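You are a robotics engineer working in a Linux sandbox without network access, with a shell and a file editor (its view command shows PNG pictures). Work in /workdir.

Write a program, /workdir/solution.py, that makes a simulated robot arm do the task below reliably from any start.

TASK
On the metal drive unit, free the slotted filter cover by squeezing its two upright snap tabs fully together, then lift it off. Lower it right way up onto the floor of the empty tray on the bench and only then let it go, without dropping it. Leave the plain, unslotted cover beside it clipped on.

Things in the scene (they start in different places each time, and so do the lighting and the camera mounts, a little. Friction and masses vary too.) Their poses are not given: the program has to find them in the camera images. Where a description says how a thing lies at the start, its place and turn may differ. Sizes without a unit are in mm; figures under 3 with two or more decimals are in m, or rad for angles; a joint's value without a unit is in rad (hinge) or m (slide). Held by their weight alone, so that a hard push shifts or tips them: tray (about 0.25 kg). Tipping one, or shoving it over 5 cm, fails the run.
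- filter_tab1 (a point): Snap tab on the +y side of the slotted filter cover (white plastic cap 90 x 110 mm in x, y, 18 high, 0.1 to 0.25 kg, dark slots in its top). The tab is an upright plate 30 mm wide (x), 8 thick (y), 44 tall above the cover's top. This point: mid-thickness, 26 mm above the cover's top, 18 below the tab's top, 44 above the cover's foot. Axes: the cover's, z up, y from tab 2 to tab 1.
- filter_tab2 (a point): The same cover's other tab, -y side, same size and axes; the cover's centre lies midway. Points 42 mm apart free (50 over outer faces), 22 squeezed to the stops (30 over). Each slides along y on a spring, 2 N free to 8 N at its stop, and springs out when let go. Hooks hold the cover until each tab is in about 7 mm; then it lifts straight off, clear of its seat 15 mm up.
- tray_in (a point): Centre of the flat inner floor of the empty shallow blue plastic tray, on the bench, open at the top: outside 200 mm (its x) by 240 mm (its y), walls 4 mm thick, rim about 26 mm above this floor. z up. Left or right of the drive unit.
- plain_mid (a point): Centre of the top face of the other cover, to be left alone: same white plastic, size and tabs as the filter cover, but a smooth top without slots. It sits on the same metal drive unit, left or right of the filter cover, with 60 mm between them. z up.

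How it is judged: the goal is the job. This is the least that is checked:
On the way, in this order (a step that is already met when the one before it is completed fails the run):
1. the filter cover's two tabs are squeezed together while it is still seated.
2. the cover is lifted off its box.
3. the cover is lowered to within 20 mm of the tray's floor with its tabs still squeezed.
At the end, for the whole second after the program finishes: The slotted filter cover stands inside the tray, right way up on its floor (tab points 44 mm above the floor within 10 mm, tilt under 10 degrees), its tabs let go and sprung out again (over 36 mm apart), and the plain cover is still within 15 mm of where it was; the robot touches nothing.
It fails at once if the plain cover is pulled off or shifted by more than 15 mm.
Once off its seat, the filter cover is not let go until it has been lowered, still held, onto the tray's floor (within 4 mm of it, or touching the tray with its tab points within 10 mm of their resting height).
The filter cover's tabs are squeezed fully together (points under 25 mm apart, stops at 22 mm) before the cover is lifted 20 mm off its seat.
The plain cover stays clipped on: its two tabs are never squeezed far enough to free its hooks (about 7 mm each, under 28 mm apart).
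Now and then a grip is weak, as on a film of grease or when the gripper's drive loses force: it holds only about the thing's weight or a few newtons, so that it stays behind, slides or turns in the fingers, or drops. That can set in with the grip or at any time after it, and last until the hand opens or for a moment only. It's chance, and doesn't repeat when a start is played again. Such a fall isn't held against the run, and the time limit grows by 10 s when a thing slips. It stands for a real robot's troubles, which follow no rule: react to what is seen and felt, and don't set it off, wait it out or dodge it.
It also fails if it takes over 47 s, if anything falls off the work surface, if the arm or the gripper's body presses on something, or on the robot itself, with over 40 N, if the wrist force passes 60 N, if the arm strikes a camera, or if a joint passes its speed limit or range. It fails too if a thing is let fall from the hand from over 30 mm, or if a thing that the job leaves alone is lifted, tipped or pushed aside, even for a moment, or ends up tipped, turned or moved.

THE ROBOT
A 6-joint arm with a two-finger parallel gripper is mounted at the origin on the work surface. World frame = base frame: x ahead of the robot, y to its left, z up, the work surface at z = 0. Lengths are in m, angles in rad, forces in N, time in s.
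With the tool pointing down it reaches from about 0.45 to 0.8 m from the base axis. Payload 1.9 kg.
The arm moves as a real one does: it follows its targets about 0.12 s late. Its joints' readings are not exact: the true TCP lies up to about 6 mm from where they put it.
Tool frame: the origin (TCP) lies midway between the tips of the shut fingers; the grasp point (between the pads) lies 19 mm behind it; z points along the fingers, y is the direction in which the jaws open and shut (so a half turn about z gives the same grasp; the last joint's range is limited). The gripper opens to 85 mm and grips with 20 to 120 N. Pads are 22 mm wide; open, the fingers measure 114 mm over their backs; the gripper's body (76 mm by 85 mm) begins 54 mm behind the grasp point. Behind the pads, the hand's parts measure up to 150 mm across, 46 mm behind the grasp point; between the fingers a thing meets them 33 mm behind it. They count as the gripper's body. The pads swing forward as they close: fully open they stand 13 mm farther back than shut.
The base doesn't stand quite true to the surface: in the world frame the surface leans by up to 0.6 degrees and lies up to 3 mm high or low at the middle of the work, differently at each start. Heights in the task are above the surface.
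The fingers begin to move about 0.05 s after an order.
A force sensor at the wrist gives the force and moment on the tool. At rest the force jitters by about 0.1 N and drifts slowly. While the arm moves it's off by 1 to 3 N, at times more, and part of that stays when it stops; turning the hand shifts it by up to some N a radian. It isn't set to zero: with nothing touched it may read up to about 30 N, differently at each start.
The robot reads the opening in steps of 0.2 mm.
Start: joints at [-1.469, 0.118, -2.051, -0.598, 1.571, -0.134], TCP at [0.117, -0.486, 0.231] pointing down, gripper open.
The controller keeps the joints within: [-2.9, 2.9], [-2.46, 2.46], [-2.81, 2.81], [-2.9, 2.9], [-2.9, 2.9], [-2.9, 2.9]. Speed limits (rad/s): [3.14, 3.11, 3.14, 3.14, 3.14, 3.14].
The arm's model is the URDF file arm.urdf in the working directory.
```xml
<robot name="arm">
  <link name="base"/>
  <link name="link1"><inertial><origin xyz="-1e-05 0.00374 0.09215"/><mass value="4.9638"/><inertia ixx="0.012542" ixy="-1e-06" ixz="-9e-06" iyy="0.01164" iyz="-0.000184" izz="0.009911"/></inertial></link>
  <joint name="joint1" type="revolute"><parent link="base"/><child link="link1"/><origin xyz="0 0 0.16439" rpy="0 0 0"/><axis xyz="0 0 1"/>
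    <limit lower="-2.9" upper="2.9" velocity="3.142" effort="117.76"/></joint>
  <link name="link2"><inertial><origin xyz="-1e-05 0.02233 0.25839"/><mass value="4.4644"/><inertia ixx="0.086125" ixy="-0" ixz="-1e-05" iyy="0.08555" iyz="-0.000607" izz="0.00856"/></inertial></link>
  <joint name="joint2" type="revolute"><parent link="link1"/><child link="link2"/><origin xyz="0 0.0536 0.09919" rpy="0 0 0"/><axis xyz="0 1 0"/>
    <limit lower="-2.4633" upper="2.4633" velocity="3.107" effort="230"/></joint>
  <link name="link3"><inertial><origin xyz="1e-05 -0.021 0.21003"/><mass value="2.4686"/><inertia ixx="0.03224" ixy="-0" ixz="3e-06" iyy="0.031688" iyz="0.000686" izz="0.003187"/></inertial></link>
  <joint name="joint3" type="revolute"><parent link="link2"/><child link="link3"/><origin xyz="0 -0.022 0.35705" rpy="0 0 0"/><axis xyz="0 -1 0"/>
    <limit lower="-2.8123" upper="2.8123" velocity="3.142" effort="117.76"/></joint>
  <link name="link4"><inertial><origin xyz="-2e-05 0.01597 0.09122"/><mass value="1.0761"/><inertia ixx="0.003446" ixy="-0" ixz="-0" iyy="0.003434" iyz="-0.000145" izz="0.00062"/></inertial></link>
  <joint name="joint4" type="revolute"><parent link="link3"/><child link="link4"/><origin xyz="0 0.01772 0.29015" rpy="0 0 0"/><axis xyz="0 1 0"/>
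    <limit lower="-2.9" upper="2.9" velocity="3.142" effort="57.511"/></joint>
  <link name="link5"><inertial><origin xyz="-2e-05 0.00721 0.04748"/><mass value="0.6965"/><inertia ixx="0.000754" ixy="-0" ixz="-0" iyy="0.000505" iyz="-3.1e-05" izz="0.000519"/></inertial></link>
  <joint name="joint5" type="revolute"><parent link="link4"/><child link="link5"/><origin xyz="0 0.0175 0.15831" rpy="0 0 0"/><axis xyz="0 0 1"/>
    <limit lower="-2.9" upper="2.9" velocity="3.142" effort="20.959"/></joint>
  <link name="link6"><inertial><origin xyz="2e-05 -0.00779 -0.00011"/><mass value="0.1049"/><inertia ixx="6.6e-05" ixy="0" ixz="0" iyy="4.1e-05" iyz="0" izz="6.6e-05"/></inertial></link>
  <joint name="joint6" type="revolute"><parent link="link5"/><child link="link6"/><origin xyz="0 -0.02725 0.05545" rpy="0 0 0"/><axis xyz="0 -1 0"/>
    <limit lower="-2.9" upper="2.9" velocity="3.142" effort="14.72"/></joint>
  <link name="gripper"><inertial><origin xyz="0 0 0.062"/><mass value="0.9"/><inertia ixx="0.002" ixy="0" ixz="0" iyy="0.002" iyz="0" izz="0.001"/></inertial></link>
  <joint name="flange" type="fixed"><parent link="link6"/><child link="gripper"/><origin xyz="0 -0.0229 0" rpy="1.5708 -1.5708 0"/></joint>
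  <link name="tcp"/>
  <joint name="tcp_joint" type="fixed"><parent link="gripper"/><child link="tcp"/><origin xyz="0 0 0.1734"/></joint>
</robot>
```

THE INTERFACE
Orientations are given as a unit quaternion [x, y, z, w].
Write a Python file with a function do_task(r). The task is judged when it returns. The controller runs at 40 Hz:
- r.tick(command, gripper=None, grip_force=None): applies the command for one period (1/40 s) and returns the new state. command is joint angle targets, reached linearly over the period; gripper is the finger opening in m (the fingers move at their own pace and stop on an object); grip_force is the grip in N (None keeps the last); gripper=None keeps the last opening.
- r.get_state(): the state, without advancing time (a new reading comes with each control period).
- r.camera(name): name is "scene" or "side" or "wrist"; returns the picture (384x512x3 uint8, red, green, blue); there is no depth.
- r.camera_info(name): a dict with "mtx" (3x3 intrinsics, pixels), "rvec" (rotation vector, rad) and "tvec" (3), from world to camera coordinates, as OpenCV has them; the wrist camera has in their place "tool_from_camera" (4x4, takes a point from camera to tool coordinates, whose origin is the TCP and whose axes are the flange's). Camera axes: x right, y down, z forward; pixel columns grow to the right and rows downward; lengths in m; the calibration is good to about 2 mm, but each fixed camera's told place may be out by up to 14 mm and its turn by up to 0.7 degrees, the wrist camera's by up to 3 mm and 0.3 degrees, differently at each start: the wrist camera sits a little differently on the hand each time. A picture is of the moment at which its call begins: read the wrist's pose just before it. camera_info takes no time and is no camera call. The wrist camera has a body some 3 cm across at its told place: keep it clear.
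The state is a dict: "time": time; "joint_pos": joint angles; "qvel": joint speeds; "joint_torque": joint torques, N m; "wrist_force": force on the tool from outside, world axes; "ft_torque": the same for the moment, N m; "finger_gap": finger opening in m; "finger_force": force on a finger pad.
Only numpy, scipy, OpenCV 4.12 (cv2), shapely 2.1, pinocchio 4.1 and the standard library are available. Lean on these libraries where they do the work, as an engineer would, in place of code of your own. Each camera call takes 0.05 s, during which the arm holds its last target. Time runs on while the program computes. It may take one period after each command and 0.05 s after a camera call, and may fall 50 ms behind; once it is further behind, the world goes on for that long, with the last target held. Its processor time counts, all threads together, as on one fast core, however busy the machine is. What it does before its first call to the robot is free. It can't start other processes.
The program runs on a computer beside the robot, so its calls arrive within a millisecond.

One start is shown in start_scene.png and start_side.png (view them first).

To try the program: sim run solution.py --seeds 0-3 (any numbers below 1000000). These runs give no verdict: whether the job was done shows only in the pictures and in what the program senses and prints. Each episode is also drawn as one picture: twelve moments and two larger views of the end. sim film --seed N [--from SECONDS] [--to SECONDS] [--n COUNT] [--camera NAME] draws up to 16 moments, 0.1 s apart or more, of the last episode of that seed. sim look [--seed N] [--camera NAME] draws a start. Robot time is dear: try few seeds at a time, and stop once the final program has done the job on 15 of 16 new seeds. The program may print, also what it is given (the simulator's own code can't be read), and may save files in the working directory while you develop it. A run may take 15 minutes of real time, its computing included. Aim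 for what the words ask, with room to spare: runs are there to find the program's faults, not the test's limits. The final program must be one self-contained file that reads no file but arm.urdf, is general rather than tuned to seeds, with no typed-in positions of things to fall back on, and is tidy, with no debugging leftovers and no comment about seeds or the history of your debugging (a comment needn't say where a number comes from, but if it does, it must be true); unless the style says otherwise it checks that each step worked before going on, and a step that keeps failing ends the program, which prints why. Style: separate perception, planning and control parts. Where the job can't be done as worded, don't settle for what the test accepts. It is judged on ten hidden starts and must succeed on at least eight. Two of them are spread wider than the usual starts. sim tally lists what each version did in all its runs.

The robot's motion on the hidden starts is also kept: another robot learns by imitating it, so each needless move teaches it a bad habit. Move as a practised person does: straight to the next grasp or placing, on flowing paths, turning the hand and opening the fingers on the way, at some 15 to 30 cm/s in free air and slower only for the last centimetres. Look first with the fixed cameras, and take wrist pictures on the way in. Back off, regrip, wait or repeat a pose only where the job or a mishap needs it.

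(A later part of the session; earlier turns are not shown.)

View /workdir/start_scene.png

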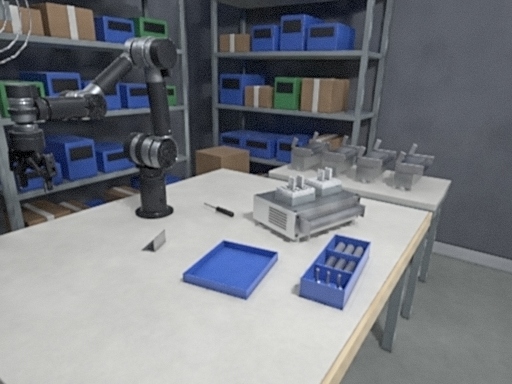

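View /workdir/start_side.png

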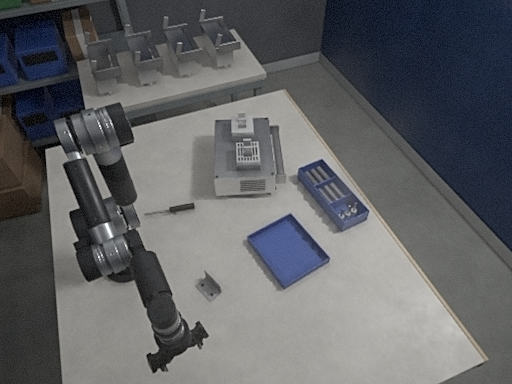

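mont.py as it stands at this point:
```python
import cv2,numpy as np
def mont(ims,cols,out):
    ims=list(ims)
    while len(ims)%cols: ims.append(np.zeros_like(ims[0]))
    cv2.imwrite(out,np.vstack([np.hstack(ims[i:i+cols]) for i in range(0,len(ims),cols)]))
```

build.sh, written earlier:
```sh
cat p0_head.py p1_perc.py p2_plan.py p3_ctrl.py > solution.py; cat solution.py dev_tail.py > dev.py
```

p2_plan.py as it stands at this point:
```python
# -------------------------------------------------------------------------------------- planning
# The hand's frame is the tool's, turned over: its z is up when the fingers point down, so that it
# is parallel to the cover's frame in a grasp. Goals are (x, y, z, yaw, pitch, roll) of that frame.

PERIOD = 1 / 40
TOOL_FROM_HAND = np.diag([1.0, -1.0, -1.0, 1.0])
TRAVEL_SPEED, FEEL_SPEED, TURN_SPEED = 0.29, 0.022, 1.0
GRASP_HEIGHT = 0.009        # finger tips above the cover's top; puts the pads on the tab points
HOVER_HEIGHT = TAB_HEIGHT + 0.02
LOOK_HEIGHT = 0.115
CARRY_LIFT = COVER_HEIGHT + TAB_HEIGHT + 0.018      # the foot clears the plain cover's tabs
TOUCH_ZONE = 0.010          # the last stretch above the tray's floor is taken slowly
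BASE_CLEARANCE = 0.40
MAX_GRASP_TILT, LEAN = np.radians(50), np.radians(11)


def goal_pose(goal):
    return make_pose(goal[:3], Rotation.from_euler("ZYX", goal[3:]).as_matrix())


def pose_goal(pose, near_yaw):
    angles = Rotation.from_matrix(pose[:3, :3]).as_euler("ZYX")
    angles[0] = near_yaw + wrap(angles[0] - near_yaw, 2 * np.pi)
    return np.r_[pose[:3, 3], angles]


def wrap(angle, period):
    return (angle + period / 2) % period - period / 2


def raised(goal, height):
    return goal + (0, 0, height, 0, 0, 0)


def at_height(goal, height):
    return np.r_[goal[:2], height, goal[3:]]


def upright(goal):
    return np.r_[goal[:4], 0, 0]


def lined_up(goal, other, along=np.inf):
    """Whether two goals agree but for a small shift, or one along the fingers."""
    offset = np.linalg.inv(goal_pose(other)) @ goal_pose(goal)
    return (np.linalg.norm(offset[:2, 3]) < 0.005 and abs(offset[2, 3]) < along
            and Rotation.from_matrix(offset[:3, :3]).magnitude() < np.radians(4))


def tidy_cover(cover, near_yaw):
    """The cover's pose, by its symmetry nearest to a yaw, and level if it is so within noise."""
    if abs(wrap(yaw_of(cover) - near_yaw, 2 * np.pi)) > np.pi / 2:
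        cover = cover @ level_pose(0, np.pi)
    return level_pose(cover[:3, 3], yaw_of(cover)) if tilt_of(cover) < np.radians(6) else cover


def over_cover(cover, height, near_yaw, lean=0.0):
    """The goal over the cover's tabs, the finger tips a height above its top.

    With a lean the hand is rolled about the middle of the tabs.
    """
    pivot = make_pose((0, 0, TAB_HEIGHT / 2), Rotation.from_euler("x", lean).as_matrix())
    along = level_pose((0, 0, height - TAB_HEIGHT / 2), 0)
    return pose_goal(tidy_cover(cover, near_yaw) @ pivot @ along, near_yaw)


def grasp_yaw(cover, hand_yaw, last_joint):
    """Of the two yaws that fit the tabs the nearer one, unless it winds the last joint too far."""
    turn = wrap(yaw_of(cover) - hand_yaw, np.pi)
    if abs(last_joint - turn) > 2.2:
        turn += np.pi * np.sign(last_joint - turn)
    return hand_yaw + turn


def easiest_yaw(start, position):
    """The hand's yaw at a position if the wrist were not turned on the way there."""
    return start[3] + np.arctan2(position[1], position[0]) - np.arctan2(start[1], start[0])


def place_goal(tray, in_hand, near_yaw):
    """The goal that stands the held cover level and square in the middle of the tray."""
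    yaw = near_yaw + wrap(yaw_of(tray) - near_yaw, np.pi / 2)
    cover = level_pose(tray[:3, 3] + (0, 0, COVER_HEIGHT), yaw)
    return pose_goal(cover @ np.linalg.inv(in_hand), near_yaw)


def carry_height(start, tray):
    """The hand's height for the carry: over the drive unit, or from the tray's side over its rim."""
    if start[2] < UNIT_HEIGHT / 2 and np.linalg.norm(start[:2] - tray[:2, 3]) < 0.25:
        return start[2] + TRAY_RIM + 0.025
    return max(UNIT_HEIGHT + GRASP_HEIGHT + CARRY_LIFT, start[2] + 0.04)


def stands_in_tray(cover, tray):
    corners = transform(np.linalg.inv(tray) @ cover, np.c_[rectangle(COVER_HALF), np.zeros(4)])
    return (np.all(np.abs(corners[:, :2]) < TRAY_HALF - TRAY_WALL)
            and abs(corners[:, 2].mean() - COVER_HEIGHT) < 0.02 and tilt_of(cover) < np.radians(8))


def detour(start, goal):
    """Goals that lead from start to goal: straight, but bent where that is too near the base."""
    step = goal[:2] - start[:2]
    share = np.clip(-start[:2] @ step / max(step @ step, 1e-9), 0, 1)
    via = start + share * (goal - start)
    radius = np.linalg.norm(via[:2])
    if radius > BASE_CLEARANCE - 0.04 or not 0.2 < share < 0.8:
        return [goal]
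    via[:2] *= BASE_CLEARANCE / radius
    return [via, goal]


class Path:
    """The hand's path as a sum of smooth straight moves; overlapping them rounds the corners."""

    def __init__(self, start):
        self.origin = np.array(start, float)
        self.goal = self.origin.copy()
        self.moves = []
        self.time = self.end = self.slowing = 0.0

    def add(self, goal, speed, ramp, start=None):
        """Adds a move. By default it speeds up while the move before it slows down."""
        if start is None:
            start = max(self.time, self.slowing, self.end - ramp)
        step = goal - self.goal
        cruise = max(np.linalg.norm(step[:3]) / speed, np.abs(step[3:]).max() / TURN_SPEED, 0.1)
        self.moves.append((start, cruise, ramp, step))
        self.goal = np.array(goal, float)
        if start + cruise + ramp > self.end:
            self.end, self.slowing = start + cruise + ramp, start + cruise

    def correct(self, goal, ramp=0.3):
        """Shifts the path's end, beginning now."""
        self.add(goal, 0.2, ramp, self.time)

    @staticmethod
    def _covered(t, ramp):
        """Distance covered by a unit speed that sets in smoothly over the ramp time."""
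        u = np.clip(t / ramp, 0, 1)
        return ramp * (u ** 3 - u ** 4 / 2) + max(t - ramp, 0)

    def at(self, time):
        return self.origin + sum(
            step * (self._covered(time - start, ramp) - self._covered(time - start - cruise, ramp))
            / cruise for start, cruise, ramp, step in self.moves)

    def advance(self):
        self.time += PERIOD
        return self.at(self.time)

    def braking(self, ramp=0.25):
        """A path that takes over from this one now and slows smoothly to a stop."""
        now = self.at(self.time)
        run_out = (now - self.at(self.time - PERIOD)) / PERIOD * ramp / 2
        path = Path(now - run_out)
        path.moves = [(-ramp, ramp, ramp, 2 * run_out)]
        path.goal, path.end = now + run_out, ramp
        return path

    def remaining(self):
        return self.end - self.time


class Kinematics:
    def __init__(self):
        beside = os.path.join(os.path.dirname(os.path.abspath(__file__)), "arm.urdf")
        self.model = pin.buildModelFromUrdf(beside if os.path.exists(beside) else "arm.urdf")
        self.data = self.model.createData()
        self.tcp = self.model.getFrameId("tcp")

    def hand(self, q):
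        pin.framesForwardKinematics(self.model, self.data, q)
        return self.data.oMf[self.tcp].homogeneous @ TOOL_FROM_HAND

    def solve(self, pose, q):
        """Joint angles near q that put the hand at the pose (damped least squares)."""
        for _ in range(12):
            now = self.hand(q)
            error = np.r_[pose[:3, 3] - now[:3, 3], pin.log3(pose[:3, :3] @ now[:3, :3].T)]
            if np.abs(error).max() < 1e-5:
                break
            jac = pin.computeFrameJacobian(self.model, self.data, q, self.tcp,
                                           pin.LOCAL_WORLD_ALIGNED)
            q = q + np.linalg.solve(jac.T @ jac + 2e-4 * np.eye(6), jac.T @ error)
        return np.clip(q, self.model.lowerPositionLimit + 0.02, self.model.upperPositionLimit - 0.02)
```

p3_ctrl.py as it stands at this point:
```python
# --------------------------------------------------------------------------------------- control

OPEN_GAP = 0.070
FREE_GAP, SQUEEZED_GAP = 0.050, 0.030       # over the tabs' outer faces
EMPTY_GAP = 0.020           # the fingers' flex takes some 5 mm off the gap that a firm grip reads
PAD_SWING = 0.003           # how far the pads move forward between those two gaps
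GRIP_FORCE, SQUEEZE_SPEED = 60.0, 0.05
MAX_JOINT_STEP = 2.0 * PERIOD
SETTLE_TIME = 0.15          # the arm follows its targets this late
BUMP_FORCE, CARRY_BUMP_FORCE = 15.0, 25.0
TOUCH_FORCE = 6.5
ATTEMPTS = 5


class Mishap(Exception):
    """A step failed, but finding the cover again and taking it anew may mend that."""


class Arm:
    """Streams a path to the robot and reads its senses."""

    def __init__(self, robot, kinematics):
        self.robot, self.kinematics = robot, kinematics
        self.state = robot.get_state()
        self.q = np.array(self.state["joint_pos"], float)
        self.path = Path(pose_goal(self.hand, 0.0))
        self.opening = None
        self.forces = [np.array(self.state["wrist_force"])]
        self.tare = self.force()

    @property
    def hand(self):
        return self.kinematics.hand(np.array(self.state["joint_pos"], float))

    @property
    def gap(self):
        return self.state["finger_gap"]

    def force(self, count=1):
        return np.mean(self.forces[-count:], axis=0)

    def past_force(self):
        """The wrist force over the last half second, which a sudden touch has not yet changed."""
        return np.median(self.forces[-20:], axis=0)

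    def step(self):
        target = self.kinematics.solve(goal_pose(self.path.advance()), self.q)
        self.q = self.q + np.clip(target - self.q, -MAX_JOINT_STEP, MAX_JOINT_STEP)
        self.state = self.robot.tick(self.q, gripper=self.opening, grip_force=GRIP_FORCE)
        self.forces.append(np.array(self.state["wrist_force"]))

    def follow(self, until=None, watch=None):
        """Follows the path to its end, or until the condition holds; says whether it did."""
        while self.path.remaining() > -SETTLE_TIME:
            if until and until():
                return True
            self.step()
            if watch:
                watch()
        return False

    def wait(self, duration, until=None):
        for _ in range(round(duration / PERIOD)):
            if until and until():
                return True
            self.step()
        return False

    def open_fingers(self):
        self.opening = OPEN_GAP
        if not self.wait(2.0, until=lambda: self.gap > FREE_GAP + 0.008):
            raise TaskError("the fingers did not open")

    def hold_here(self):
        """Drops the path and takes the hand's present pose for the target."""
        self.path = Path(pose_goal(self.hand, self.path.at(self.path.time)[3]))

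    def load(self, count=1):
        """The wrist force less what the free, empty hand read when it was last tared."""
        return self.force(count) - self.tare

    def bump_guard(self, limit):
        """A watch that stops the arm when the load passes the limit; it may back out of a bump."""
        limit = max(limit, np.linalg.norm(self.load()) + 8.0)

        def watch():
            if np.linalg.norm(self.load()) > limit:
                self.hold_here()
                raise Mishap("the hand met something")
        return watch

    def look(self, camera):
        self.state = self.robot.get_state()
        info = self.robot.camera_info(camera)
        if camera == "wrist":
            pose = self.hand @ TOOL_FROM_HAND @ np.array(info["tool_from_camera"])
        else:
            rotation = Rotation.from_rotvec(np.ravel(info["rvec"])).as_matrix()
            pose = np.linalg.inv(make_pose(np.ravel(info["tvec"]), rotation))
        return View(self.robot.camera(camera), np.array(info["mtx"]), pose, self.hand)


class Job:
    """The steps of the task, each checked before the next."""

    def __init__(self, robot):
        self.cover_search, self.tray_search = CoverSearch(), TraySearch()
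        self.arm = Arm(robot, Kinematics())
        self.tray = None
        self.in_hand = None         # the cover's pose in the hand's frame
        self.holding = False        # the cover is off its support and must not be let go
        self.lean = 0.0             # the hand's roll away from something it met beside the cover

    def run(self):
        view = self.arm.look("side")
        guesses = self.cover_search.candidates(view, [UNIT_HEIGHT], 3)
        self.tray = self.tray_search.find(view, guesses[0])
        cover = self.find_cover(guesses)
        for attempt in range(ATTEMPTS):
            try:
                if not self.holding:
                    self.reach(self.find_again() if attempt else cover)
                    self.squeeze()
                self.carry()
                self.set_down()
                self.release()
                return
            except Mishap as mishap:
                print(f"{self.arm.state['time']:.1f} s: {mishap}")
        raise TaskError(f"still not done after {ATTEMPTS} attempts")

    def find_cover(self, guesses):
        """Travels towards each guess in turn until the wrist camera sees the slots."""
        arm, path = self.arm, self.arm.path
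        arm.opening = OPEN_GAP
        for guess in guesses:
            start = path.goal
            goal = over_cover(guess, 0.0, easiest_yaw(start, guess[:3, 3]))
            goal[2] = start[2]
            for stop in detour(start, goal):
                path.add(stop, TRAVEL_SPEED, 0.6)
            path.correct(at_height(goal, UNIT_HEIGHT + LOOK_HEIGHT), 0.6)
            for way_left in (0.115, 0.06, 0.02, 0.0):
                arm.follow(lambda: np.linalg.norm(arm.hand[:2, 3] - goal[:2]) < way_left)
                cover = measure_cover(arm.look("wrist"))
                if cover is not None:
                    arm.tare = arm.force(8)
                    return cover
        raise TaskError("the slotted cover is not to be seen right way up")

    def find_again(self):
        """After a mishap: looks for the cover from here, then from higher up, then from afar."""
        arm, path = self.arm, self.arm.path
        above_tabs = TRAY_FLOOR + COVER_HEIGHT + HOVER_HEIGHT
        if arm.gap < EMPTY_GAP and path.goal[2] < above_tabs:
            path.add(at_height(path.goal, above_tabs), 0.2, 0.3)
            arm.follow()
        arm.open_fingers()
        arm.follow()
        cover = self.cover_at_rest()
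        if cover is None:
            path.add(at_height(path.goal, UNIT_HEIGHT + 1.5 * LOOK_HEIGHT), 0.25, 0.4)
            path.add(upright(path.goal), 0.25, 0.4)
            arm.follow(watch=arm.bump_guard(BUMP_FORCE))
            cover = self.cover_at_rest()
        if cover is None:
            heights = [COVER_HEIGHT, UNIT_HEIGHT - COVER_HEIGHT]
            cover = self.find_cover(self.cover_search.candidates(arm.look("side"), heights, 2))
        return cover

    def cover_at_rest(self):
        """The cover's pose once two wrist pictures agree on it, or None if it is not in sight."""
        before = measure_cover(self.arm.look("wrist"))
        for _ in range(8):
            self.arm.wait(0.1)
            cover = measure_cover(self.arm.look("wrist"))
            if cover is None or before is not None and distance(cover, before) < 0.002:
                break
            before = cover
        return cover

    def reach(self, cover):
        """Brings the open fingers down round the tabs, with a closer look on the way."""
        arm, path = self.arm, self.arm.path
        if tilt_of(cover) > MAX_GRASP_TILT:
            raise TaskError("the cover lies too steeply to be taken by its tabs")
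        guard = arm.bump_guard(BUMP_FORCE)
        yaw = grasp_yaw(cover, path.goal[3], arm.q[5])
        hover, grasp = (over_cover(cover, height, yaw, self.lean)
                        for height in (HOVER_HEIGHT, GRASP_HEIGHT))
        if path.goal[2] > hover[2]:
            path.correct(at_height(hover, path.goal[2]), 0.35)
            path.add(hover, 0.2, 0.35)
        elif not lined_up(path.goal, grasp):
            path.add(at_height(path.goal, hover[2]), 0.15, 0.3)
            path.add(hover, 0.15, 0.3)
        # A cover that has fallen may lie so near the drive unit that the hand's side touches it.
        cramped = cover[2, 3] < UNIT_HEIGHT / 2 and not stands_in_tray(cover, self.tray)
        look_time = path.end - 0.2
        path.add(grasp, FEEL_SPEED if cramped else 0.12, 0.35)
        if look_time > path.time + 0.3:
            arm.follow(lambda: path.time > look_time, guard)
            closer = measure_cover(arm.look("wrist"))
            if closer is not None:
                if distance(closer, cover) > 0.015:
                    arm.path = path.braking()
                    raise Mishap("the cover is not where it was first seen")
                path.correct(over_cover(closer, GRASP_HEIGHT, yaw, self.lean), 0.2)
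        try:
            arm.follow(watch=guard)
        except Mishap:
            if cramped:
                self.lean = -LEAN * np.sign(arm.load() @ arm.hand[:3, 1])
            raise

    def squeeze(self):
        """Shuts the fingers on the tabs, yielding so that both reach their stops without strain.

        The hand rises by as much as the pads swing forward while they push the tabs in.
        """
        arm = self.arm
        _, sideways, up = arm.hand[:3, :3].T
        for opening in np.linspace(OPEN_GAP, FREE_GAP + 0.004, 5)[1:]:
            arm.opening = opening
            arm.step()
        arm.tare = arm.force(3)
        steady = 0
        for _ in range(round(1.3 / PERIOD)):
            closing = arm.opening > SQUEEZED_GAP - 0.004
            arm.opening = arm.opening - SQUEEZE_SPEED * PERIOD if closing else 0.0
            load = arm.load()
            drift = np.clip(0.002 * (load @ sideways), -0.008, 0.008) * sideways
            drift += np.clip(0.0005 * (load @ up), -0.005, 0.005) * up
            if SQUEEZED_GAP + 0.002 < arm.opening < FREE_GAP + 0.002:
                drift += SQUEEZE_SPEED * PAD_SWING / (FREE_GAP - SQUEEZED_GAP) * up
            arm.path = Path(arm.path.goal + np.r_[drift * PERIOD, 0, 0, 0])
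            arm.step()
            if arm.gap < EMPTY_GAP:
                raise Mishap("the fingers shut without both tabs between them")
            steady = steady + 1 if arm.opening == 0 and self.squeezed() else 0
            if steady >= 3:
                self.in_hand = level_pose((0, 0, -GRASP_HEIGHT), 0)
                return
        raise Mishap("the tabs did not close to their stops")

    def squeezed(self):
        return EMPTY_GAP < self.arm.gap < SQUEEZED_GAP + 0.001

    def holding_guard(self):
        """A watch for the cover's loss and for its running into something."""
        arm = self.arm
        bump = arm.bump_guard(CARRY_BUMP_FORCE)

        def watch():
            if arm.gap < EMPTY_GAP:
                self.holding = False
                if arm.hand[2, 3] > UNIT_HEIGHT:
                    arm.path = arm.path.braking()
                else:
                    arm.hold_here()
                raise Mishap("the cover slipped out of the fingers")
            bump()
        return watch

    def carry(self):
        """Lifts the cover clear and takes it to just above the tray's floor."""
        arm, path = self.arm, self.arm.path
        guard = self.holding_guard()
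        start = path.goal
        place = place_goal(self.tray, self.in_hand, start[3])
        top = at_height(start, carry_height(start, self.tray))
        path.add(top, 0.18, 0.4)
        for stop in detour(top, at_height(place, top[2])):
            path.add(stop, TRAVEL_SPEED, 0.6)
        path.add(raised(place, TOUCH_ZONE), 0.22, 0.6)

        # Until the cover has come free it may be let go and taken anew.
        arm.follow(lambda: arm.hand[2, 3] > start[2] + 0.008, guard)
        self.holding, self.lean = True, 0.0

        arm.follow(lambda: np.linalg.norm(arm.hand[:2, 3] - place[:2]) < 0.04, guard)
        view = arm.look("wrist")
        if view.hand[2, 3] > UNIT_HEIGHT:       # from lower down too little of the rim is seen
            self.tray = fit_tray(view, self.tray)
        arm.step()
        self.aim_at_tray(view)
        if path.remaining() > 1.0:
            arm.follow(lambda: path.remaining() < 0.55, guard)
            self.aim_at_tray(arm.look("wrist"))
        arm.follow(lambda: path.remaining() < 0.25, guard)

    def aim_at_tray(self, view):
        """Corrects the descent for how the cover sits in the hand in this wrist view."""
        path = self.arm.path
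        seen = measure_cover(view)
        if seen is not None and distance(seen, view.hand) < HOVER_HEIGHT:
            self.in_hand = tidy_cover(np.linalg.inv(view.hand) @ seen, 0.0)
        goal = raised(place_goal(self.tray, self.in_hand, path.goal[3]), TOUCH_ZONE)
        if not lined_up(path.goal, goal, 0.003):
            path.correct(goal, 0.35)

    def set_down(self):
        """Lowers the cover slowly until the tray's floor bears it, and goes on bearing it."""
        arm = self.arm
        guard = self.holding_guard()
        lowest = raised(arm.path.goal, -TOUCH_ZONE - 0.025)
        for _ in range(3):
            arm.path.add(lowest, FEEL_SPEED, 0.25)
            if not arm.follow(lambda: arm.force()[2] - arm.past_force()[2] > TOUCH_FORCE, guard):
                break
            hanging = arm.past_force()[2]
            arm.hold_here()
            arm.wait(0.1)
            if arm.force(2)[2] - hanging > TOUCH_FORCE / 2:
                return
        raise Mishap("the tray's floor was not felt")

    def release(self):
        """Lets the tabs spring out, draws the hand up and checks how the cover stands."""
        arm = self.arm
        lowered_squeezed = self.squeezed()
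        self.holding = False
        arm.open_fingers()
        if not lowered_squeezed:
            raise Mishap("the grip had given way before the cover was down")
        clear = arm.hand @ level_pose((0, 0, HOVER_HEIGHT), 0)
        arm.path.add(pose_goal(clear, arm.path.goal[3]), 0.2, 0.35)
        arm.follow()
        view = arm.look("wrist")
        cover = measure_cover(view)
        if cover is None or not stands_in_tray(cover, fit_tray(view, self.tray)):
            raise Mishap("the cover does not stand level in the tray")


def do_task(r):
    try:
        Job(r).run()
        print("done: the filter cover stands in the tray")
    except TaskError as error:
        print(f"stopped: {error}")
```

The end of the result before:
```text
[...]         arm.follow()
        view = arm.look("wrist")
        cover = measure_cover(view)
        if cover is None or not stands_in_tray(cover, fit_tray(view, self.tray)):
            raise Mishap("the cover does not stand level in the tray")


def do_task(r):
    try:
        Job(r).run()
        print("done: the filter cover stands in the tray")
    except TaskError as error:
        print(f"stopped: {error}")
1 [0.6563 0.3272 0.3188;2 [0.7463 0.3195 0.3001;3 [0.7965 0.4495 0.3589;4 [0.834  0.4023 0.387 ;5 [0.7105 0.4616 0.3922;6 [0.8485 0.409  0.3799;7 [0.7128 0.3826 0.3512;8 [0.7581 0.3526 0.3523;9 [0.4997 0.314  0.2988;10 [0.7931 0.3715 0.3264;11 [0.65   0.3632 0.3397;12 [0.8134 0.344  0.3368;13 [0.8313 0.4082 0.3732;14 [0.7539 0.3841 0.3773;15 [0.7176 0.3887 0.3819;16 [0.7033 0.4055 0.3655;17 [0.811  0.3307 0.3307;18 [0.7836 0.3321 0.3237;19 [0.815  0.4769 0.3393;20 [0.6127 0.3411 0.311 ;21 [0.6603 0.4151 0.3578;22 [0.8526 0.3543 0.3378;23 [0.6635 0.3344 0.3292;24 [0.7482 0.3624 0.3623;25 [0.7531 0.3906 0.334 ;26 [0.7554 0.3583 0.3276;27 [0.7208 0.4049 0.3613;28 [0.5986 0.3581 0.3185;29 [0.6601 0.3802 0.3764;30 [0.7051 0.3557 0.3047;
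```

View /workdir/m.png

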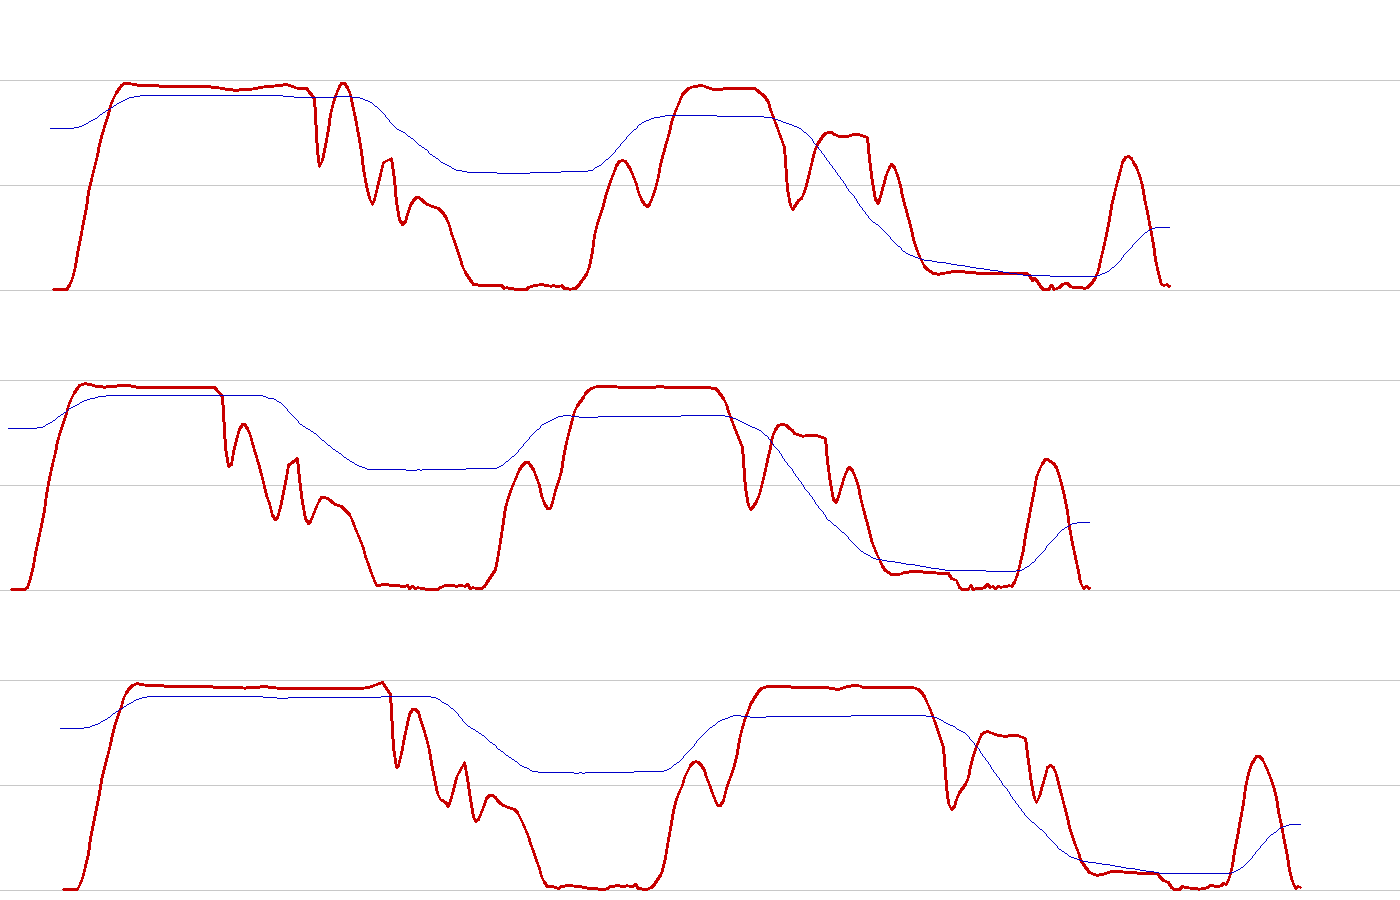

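```bash
cd /workdir; python3 - <<'E'
s=open('p2_plan.py').read()
s=s.replace('''"""The hand's height for the carry: over the drive unit, or from the tray's side over its rim."""''','''"""The carry clears the drive unit or, from the bench beside the tray, just its rim."""''')
s=s.replace('''        return np.clip(q, self.model.lowerPositionLimit + 0.02, self.model.upperPositionLimit - 0.02)''','''        low, high = self.model.lowerPositionLimit, self.model.upperPositionLimit
        return np.clip(q, low + 0.02, high - 0.02)''')
open('p2_plan.py','w').write(s)
E
cat > weak_tail.py <<'E'

class Weak:
    def __init__(s,r): s.r=r; s.on=False; s.done=False
    def __getattr__(s,n): return getattr(s.r,n)
    def tick(s,q,gripper=None,grip_force=None):
        t=s.r.get_state()['time']; c=[m[1] for m in LOG['marks'] if m[0]==WHEN[0]]
        if c and not s.done and t>c[0]+WHEN[1]:
            if gripper>0.069: s.done=True
            else: gripper=max(gripper,WHEN[2])
        return s.r.tick(q,gripper=gripper,grip_force=grip_force)
_do2=do_task
def do_task(r): _do2(Weak(r))
E
sh build.sh; i=20; for w in "'squeeze',0.2,.043" "'carry',0.05,.043" "'carry',1.2,.040"; do (cat dev.py; echo "WHEN=[$w]"; cat weak_tail.py) > inj.py; sim run inj.py --seeds $i | grep -v '^     tray'; i=$((i+1)); done
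```

```text
seed 20: ran (13.73 s, 0.23 s of it while the program computed)
  peaks (forces smoothed over 0.04 s; joint_speed as a share of its limit): {'wrist_N': 17.27, 'joint_speed': 0.27}
  printed:
     1.86 cover (array([ 0.4939, -0.2509,  0.1651]), array([9.6, 0.8]), 'inhand', array([ 0.0759,  0.0766, -0.1135]))
     2.53 cover (array([ 0.4929, -0.2522,  0.1647]), array([9.4, 1.4]), 'inhand', array([-0.0026,  0.0009, -0.092 ]))
    4.8 s: the tabs did not close to their stops
     4.96 cover (array([ 0.4925, -0.2536,  0.1654]), array([9.5, 0.2]), 'inhand', array([-0.001, -0.001, -0.012]))
     5.11 cover (array([ 0.4925, -0.2536,  0.1653]), array([9.4, 0.2]), 'inhand', array([-0.0011, -0.001 , -0.0121]))
     9.08 cover (array([0.4294, 0.2482, 0.2339]), array([10.8,  0.5]), 'inhand', array([-0.0001, -0.0012, -0.0108]))
     9.83 cover (array([0.4207, 0.2893, 0.1125]), array([10.9,  0.6]), 'inhand', array([-0.0001, -0.0012, -0.0108]))
     12.38 cover (array([0.4189, 0.2896, 0.0151]), array([11. ,  0.6]), 'inhand', array([ 0.0006, -0.0007, -0.0744]))
    done: the filter cover stands in the tray
    data/run_7576367772.pkl find_cover@0.0 reach@1.9 squeeze@3.4 find_again@4.8 reach@5.1 squeeze@5.8 carry@6.5 set_down@10.2 release@11.3
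seed 20 drawn, picture: /workdir/pics/film_68_20.png
1 run
seed 21: ran (25.12 s, 0.17 s of it while the program computed)
  peaks (forces smoothed over 0.04 s; joint_speed as a share of its limit): {'wrist_N': 10.24, 'joint_speed': 0.24}
  printed:
     3.67 cover (array([0.4526, 0.4213, 0.1611]), array([12.1,  0.9]), 'inhand', array([ 0.0224,  0.1171, -0.1162]))
     4.35 cover (array([0.4525, 0.4196, 0.1614]), array([12.4,  1.9]), 'inhand', array([-0.0013, -0.0012, -0.0946]))
     9.03 cover None
     9.78 cover None
    12.1 s: the tray's floor was not felt
     12.47 cover None
    15.1 s: the tray's floor was not felt
     15.40 cover None
    18.0 s: the tray's floor was not felt
     18.32 cover None
    20.9 s: the tray's floor was not felt
     21.25 cover None
    23.8 s: the tray's floor was not felt
    stopped: still not done after 5 attempts
    data/run_7601720434.pkl find_cover@0.0 reach@3.7 squeeze@5.2 carry@6.0 set_down@10.1 carry@12.1 set_down@13.1 carry@15.1 set_down@16.0 carry@18.0 set_down@18.9 carry@20.9 set_down@21.8
seed 21 drawn, picture: /workdir/pics/film_69_21.png
1 run
seed 22: ran (15.57 s, 0.17 s of it while the program computed)
  peaks (forces smoothed over 0.04 s; joint_speed as a share of its limit): {'wrist_N': 11.65, 'joint_speed': 0.23}
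  printed:
     1.85 cover (array([ 0.4977, -0.2373,  0.1591]), array([-14.1,   0.5]), 'inhand', array([ 0.0543,  0.089 , -0.1186]))
     2.52 cover (array([ 0.4965, -0.2388,  0.1595]), array([-14.2,   0.7]), 'inhand', array([-0.0027, -0.0006, -0.0939]))
     6.75 cover (array([0.6065, 0.2535, 0.2378]), array([6.4, 0.6]), 'inhand', array([-0.0005, -0.0015, -0.0088]))
     7.50 cover (array([0.6088, 0.265 , 0.1113]), array([8.1, 0.5]), 'inhand', array([-0.0005, -0.0016, -0.0088]))
    9.3 s: the grip had given way before the cover was down
     9.30 cover (array([0.6085, 0.2615, 0.0115]), array([8. , 0.4]), 'inhand', array([-0.0009, -0.0017, -0.0085]))
     9.45 cover (array([0.6085, 0.2615, 0.0115]), array([8.1, 0.1]), 'inhand', array([-0.0006, -0.0016, -0.0082]))
     11.20 cover (array([0.6085, 0.2597, 0.0211]), array([8.2, 0.5]), 'inhand', array([ 0.0004, -0.0016, -0.0121]))
     14.22 cover (array([0.6092, 0.262 , 0.0106]), array([7.8, 0.8]), 'inhand', array([ 0.0013, -0.0013, -0.076 ]))
    done: the filter cover stands in the tray
    data/run_7618977105.pkl find_cover@0.0 reach@1.9 squeeze@3.4 carry@4.2 set_down@7.8 release@9.1 find_again@9.3 reach@9.4 squeeze@10.1 carry@10.8 set_down@11.8 release@13.1
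seed 22 drawn, picture: /workdir/pics/film_70_22.png
1 run
```

```bash
cd /workdir; python3 - <<'E'
s=open('p3_ctrl.py').read()
s=s.replace('''        def watch():
            if arm.gap < EMPTY_GAP:
                self.holding''','''        def watch():
            if arm.empty():
                self.holding''')
s=s.replace('''    def force(self, count=1):''','''    def empty(self):
        """Whether the fingers have shut on nothing, or the tabs' springs have left the pads."""
        return self.gap < EMPTY_GAP or max(self.pad_forces[-4:]) < 0.5

    def force(self, count=1):''')
s=s.replace('''        self.tare = self.force()
''','''        self.pad_forces = [self.state["finger_force"]]
        self.tare = self.force()
''')
s=s.replace('''        self.forces.append(np.array(self.state["wrist_force"]))
''','''        self.forces.append(np.array(self.state["wrist_force"]))
        self.pad_forces.append(self.state["finger_force"])
''')
open('p3_ctrl.py','w').write(s)
E
sh build.sh; i=21; for w in "'carry',0.05,.043" "'carry',1.2,.040"; do (cat dev.py; echo "WHEN=[$w]"; cat weak_tail.py) > inj.py; sim run inj.py --seeds $i | grep -v '^     '; i=$((i+1)); done
```

```text
seed 21: ran (16.79 s, 0.19 s of it while the program computed)
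  peaks (forces smoothed over 0.04 s; joint_speed as a share of its limit): {'wrist_N': 17.97, 'joint_speed': 0.24}
  printed:
    6.6 s: the cover slipped out of the fingers
    done: the filter cover stands in the tray
    data/run_7645909036.pkl find_cover@0.0 reach@3.7 squeeze@5.2 carry@6.0 find_again@6.6 reach@7.1 squeeze@8.5 carry@9.2 set_down@13.4 release@14.3
seed 21 drawn, picture: /workdir/pics/film_71_21.png
1 run
seed 22: ran (15.52 s, 0.12 s of it while the program computed)
  peaks (forces smoothed over 0.04 s; joint_speed as a share of its limit): {'wrist_N': 12.1, 'joint_speed': 0.23}
  printed:
    9.2 s: the grip had given way before the cover was down
    done: the filter cover stands in the tray
    data/run_7661733486.pkl find_cover@0.0 reach@1.8 squeeze@3.3 carry@4.1 set_down@7.8 release@9.0 find_again@9.2 reach@9.4 squeeze@10.0 carry@10.8 set_down@11.8 release@13.0
seed 22 drawn, picture: /workdir/pics/film_72_22.png
1 run
```

```bash
cd /workdir; sim run solution.py --seeds 5000-5007 > f1.txt; sim run solution.py --seeds 5008-5015 >> f1.txt; grep -v -e drawn -e printed f1.txt | sed 's/(forces smoothed.*limit)//'; python3 - <<'E'
import re
from mont import *
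fs=re.findall(r'picture: (\S+)',open('f1.txt').read())
mont([cv2.resize(cv2.imread(f)[675:],None,fx=.55,fy=.55,interpolation=cv2.INTER_AREA) for f in fs],3,'m.png');print(len(fs))
E
```

View /workdir/m.png

```text
seed 5000: ran (12.1 s, 0.45 s of it while the program computed)
  peaks : {'wrist_N': 13.54, 'joint_speed': 0.21}
    done: the filter cover stands in the tray
seed 5001: ran (11.32 s, 0.45 s of it while the program computed)
  peaks : {'wrist_N': 12.92, 'joint_speed': 0.21}
    done: the filter cover stands in the tray
seed 5002: ran (13.29 s, 0.44 s of it while the program computed)
  peaks : {'wrist_N': 15.9, 'joint_speed': 0.34}
    done: the filter cover stands in the tray
seed 5003: ran (12.22 s, 0.54 s of it while the program computed)
  peaks : {'wrist_N': 11.85, 'joint_speed': 0.23}
    done: the filter cover stands in the tray
seed 5004: ran (11.27 s, 0.05 s of it while the program computed)
  peaks : {'wrist_N': 21.39, 'joint_speed': 0.3}
    done: the filter cover stands in the tray
seed 5005: ran (11.91 s, 0.36 s of it while the program computed)
  peaks : {'wrist_N': 11.59, 'joint_speed': 0.28}
    done: the filter cover stands in the tray
seed 5006: ran (12.98 s, 0.31 s of it while the program computed)
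  peaks : {'wrist_N': 11.59, 'joint_speed': 0.25}
    done: the filter cover stands in the tray
seed 5007: ran (11.56 s, 0.26 s of it while the program computed)
  peaks : {'wrist_N': 9.97, 'joint_speed': 0.21}
    done: the filter cover stands in the tray
8 run
seed 5008: ran (12.21 s, 0.38 s of it while the program computed)
  peaks : {'wrist_N': 14.59, 'joint_speed': 0.25}
    done: the filter cover stands in the tray
seed 5009: ran (11.92 s, 0.39 s of it while the program computed)
  peaks : {'wrist_N': 16.29, 'joint_speed': 0.25}
    done: the filter cover stands in the tray
seed 5010: ran (11.2 s, 0.38 s of it while the program computed)
  peaks : {'wrist_N': 17.61, 'joint_speed': 0.25}
    done: the filter cover stands in the tray
seed 5011: ran (12.22 s, 0.4 s of it while the program computed)
  peaks : {'wrist_N': 10.09, 'joint_speed': 0.24}
    done: the filter cover stands in the tray
seed 5012: ran (12.87 s, 0.17 s of it while the program computed)
  peaks : {'wrist_N': 16.41, 'joint_speed': 0.27}
    done: the filter cover stands in the tray
seed 5013: ran (12.87 s, 0.17 s of it while the program computed)
  peaks : {'wrist_N': 17.08, 'joint_speed': 0.32}
    done: the filter cover stands in the tray
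seed 5014: ran (12.91 s, 0.31 s of it while the program computed)
  peaks : {'wrist_N': 17.23, 'joint_speed': 0.25}
    done: the filter cover stands in the tray
seed 5015: ran (10.83 s, 0.16 s of it while the program computed)
  peaks : {'wrist_N': 15.13, 'joint_speed': 0.25}
    done: the filter cover stands in the tray
8 run
16
```

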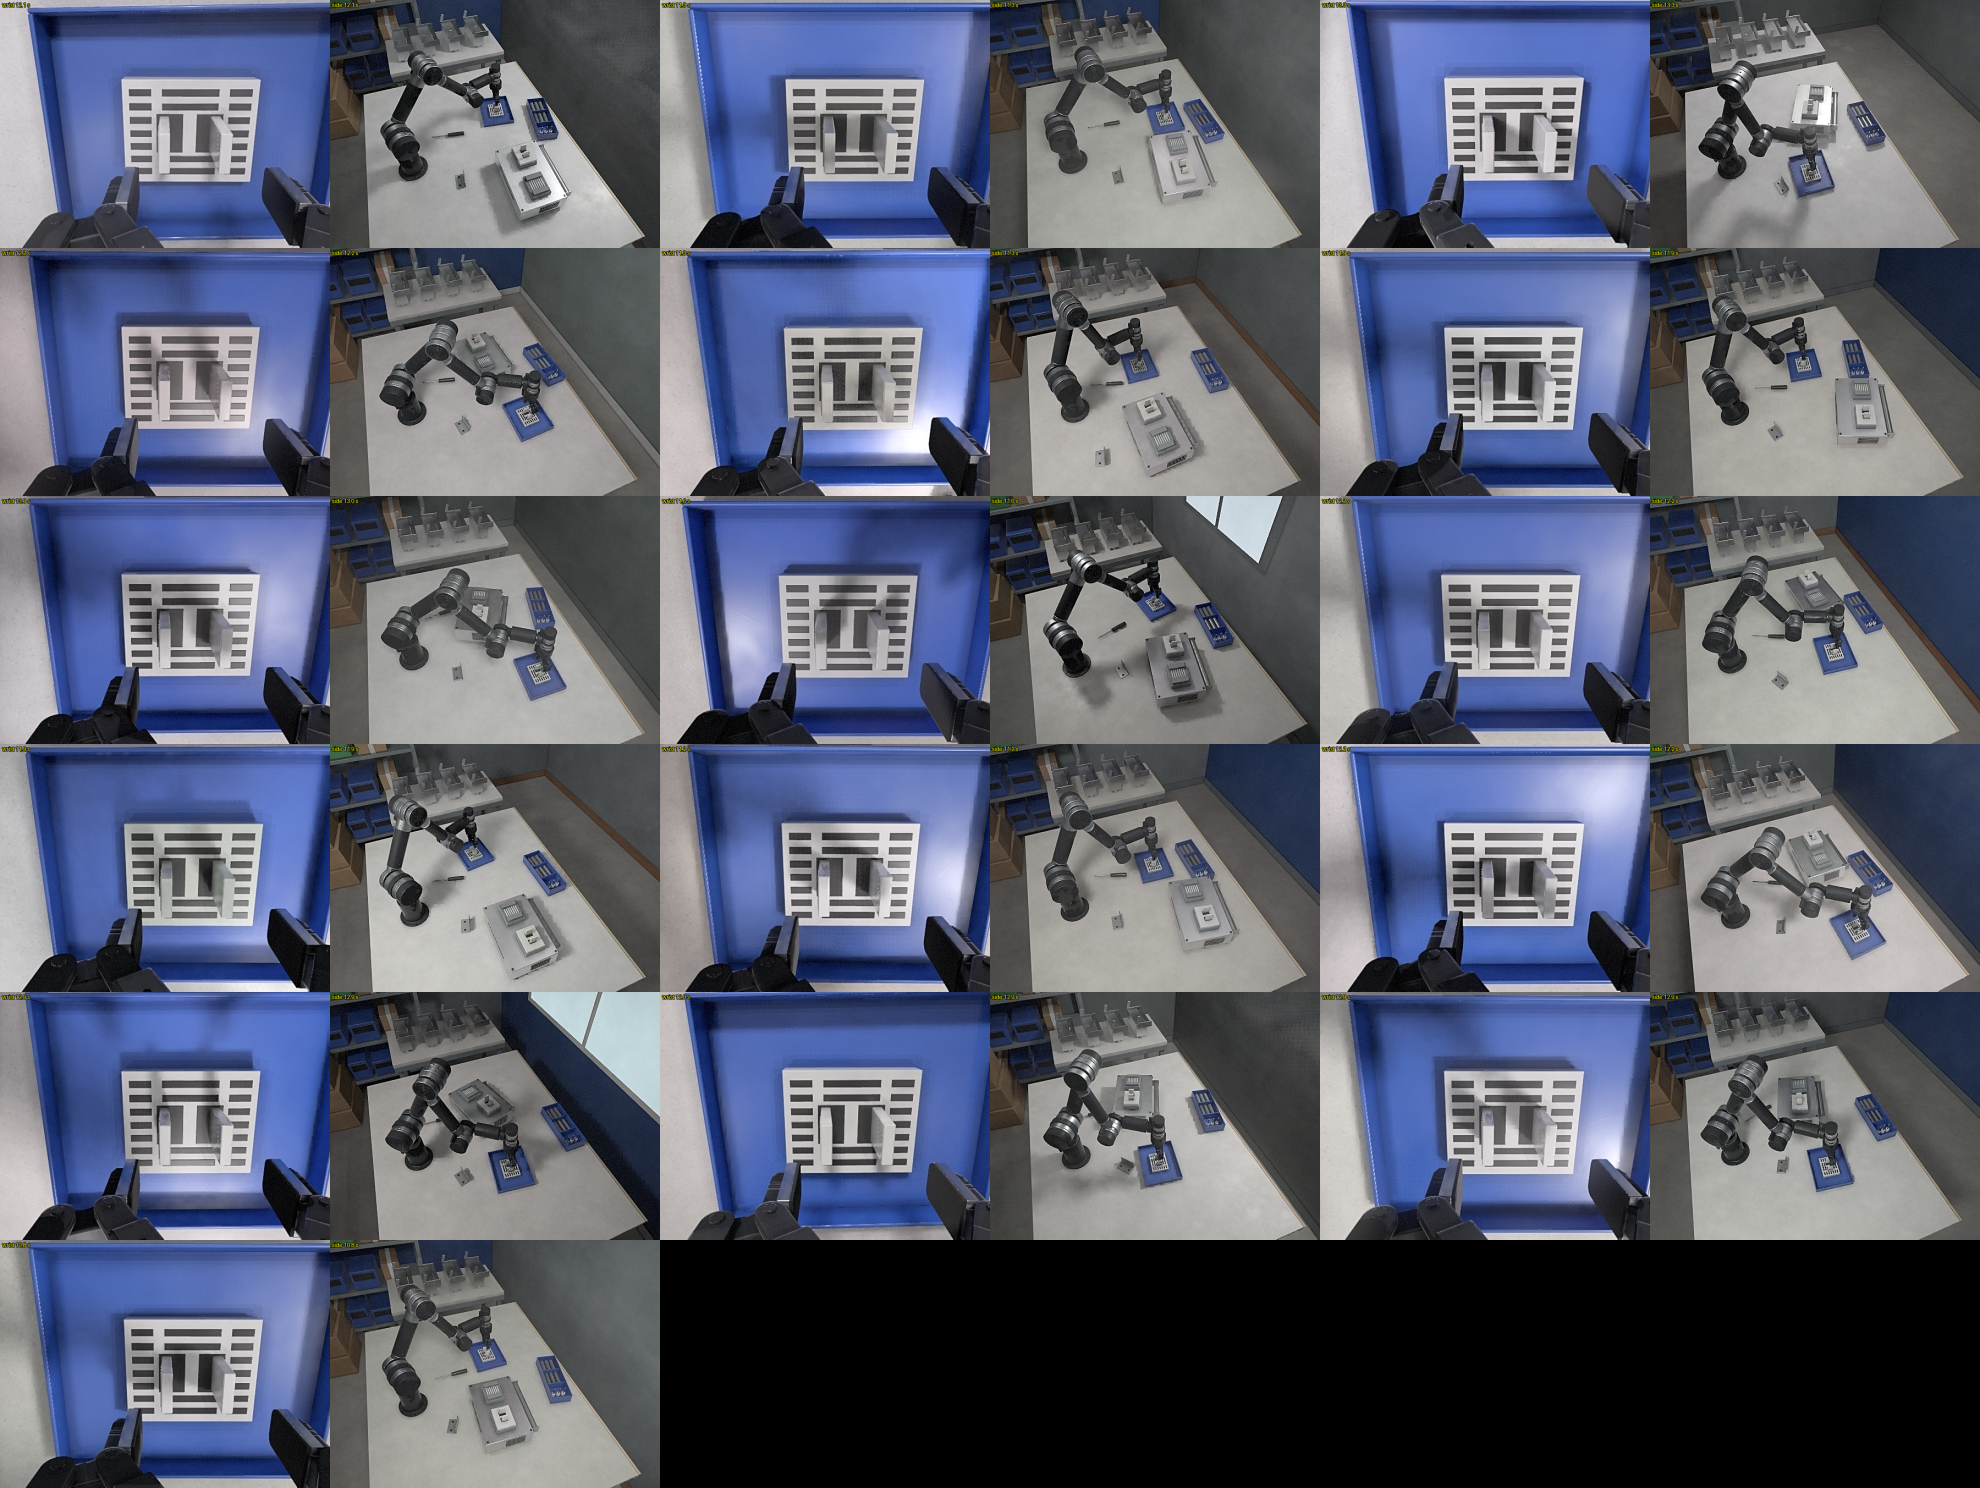

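```bash
cd /workdir; sim film --seed 5000 --from 4.2 --to 6.4 --n 12 --camera scene | tee o.txt; cp $(grep -o '/workdir/pics/[^ ]*' o.txt|tail -1) m.png; sim tally | tail -8; grep -n -i -e seed -e debug -e pickle solution.py; wc -l solution.py; sed -n 1,34p solution.py; mkdir -p dev; mv p[0-3]_*.py t[1-6].py *_tail.py cap.py e1.py k.py inj.py dev.py tr.py vw.py mont.py build.sh o.txt o1.txt f1.txt m2.png w.png data dev/; ls
```

View /workdir/m.png

```text
picture: /workdir/pics/part_0_5000.png
version 16, inj.py: 1 runs, on seeds 9; peak wrist force 19 N, highest fall 170 mm, largest shift of a thing to be left alone 0 mm
version 17, dev.py: 12 runs, on seeds 100-111; peak wrist force 19 N, highest fall 1 mm, largest shift of a thing to be left alone 0 mm
version 18, inj.py: 1 runs, on seeds 20; peak wrist force 17 N, highest fall 0 mm, largest shift of a thing to be left alone 0 mm
version 19, inj.py: 1 runs, on seeds 21; peak wrist force 10 N, highest fall 0 mm, largest shift of a thing to be left alone 0 mm
version 20, inj.py: 1 runs, on seeds 22; peak wrist force 12 N, highest fall 0 mm, largest shift of a thing to be left alone 0 mm
version 21, inj.py: 1 runs, on seeds 21; peak wrist force 18 N, highest fall 1 mm, largest shift of a thing to be left alone 0 mm
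version 22, inj.py: 1 runs, on seeds 22; peak wrist force 12 N, highest fall 1 mm, largest shift of a thing to be left alone 0 mm
version 23, solution.py as it stands: 16 runs, on seeds 5000-5015; peak wrist force 21 N, highest fall 1 mm, largest shift of a thing to be left alone 0 mm
855 solution.py
"""Unclip the slotted filter cover from the drive unit and set it down in the empty tray.

Perception: the side camera finds the cover (by its slots) and the tray (by its colour); wrist
            pictures taken on the way refine both and show how the cover sits in the hand.
Planning:   hand poses and smooth, overlapping moves between them.
Control:    follows the moves, feels for the tabs and the tray's floor, and watches the grip.
"""
import os
from dataclasses import dataclass

import cv2
import numpy as np
import pinocchio as pin
from scipy import fft
from scipy.optimize import least_squares
from scipy.spatial.transform import Rotation

cv2.setNumThreads(1)

# The cover's frame has its origin at the centre of its top face, z up and y through the tabs.
COVER_HALF = np.array([0.045, 0.055])
COVER_HEIGHT = 0.018
TAB_HEIGHT = 0.044
SLOT_PITCH, SLOT_WIDTH = 0.035 / 3, 0.006
SLOTS = np.array([(k * SLOT_PITCH, y, 0.018) for y in (-0.041, 0.041) for k in range(-3, 4)]
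                 + [(k * SLOT_PITCH, 0.0, 0.046) for k in (-3, -2, 2, 3)])    # x, y, length
UNIT_HEIGHT = 0.16          # drive unit with its covers; the plane in which the search begins

TRAY_HALF = np.array([0.100, 0.120])
TRAY_WALL = 0.004
TRAY_FLOOR, TRAY_RIM = 0.004, 0.030


class TaskError(Exception):
arm.urdf
dev
m.png
pics
solution.py
start_scene.png
start_side.png
```

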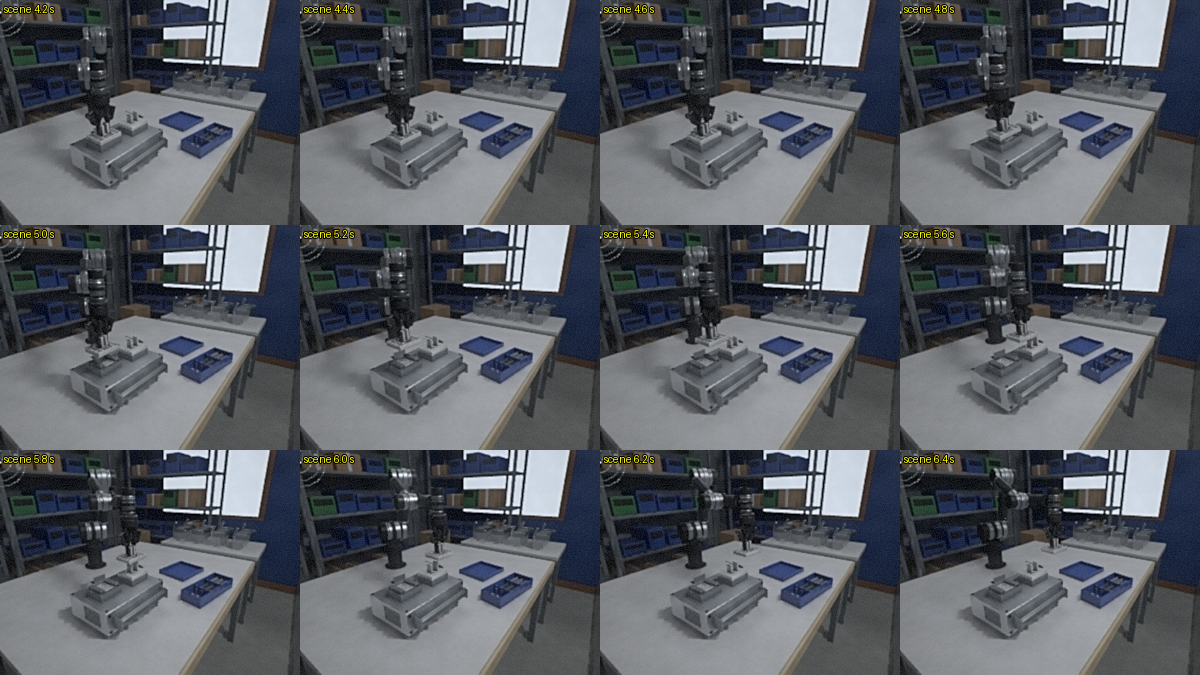

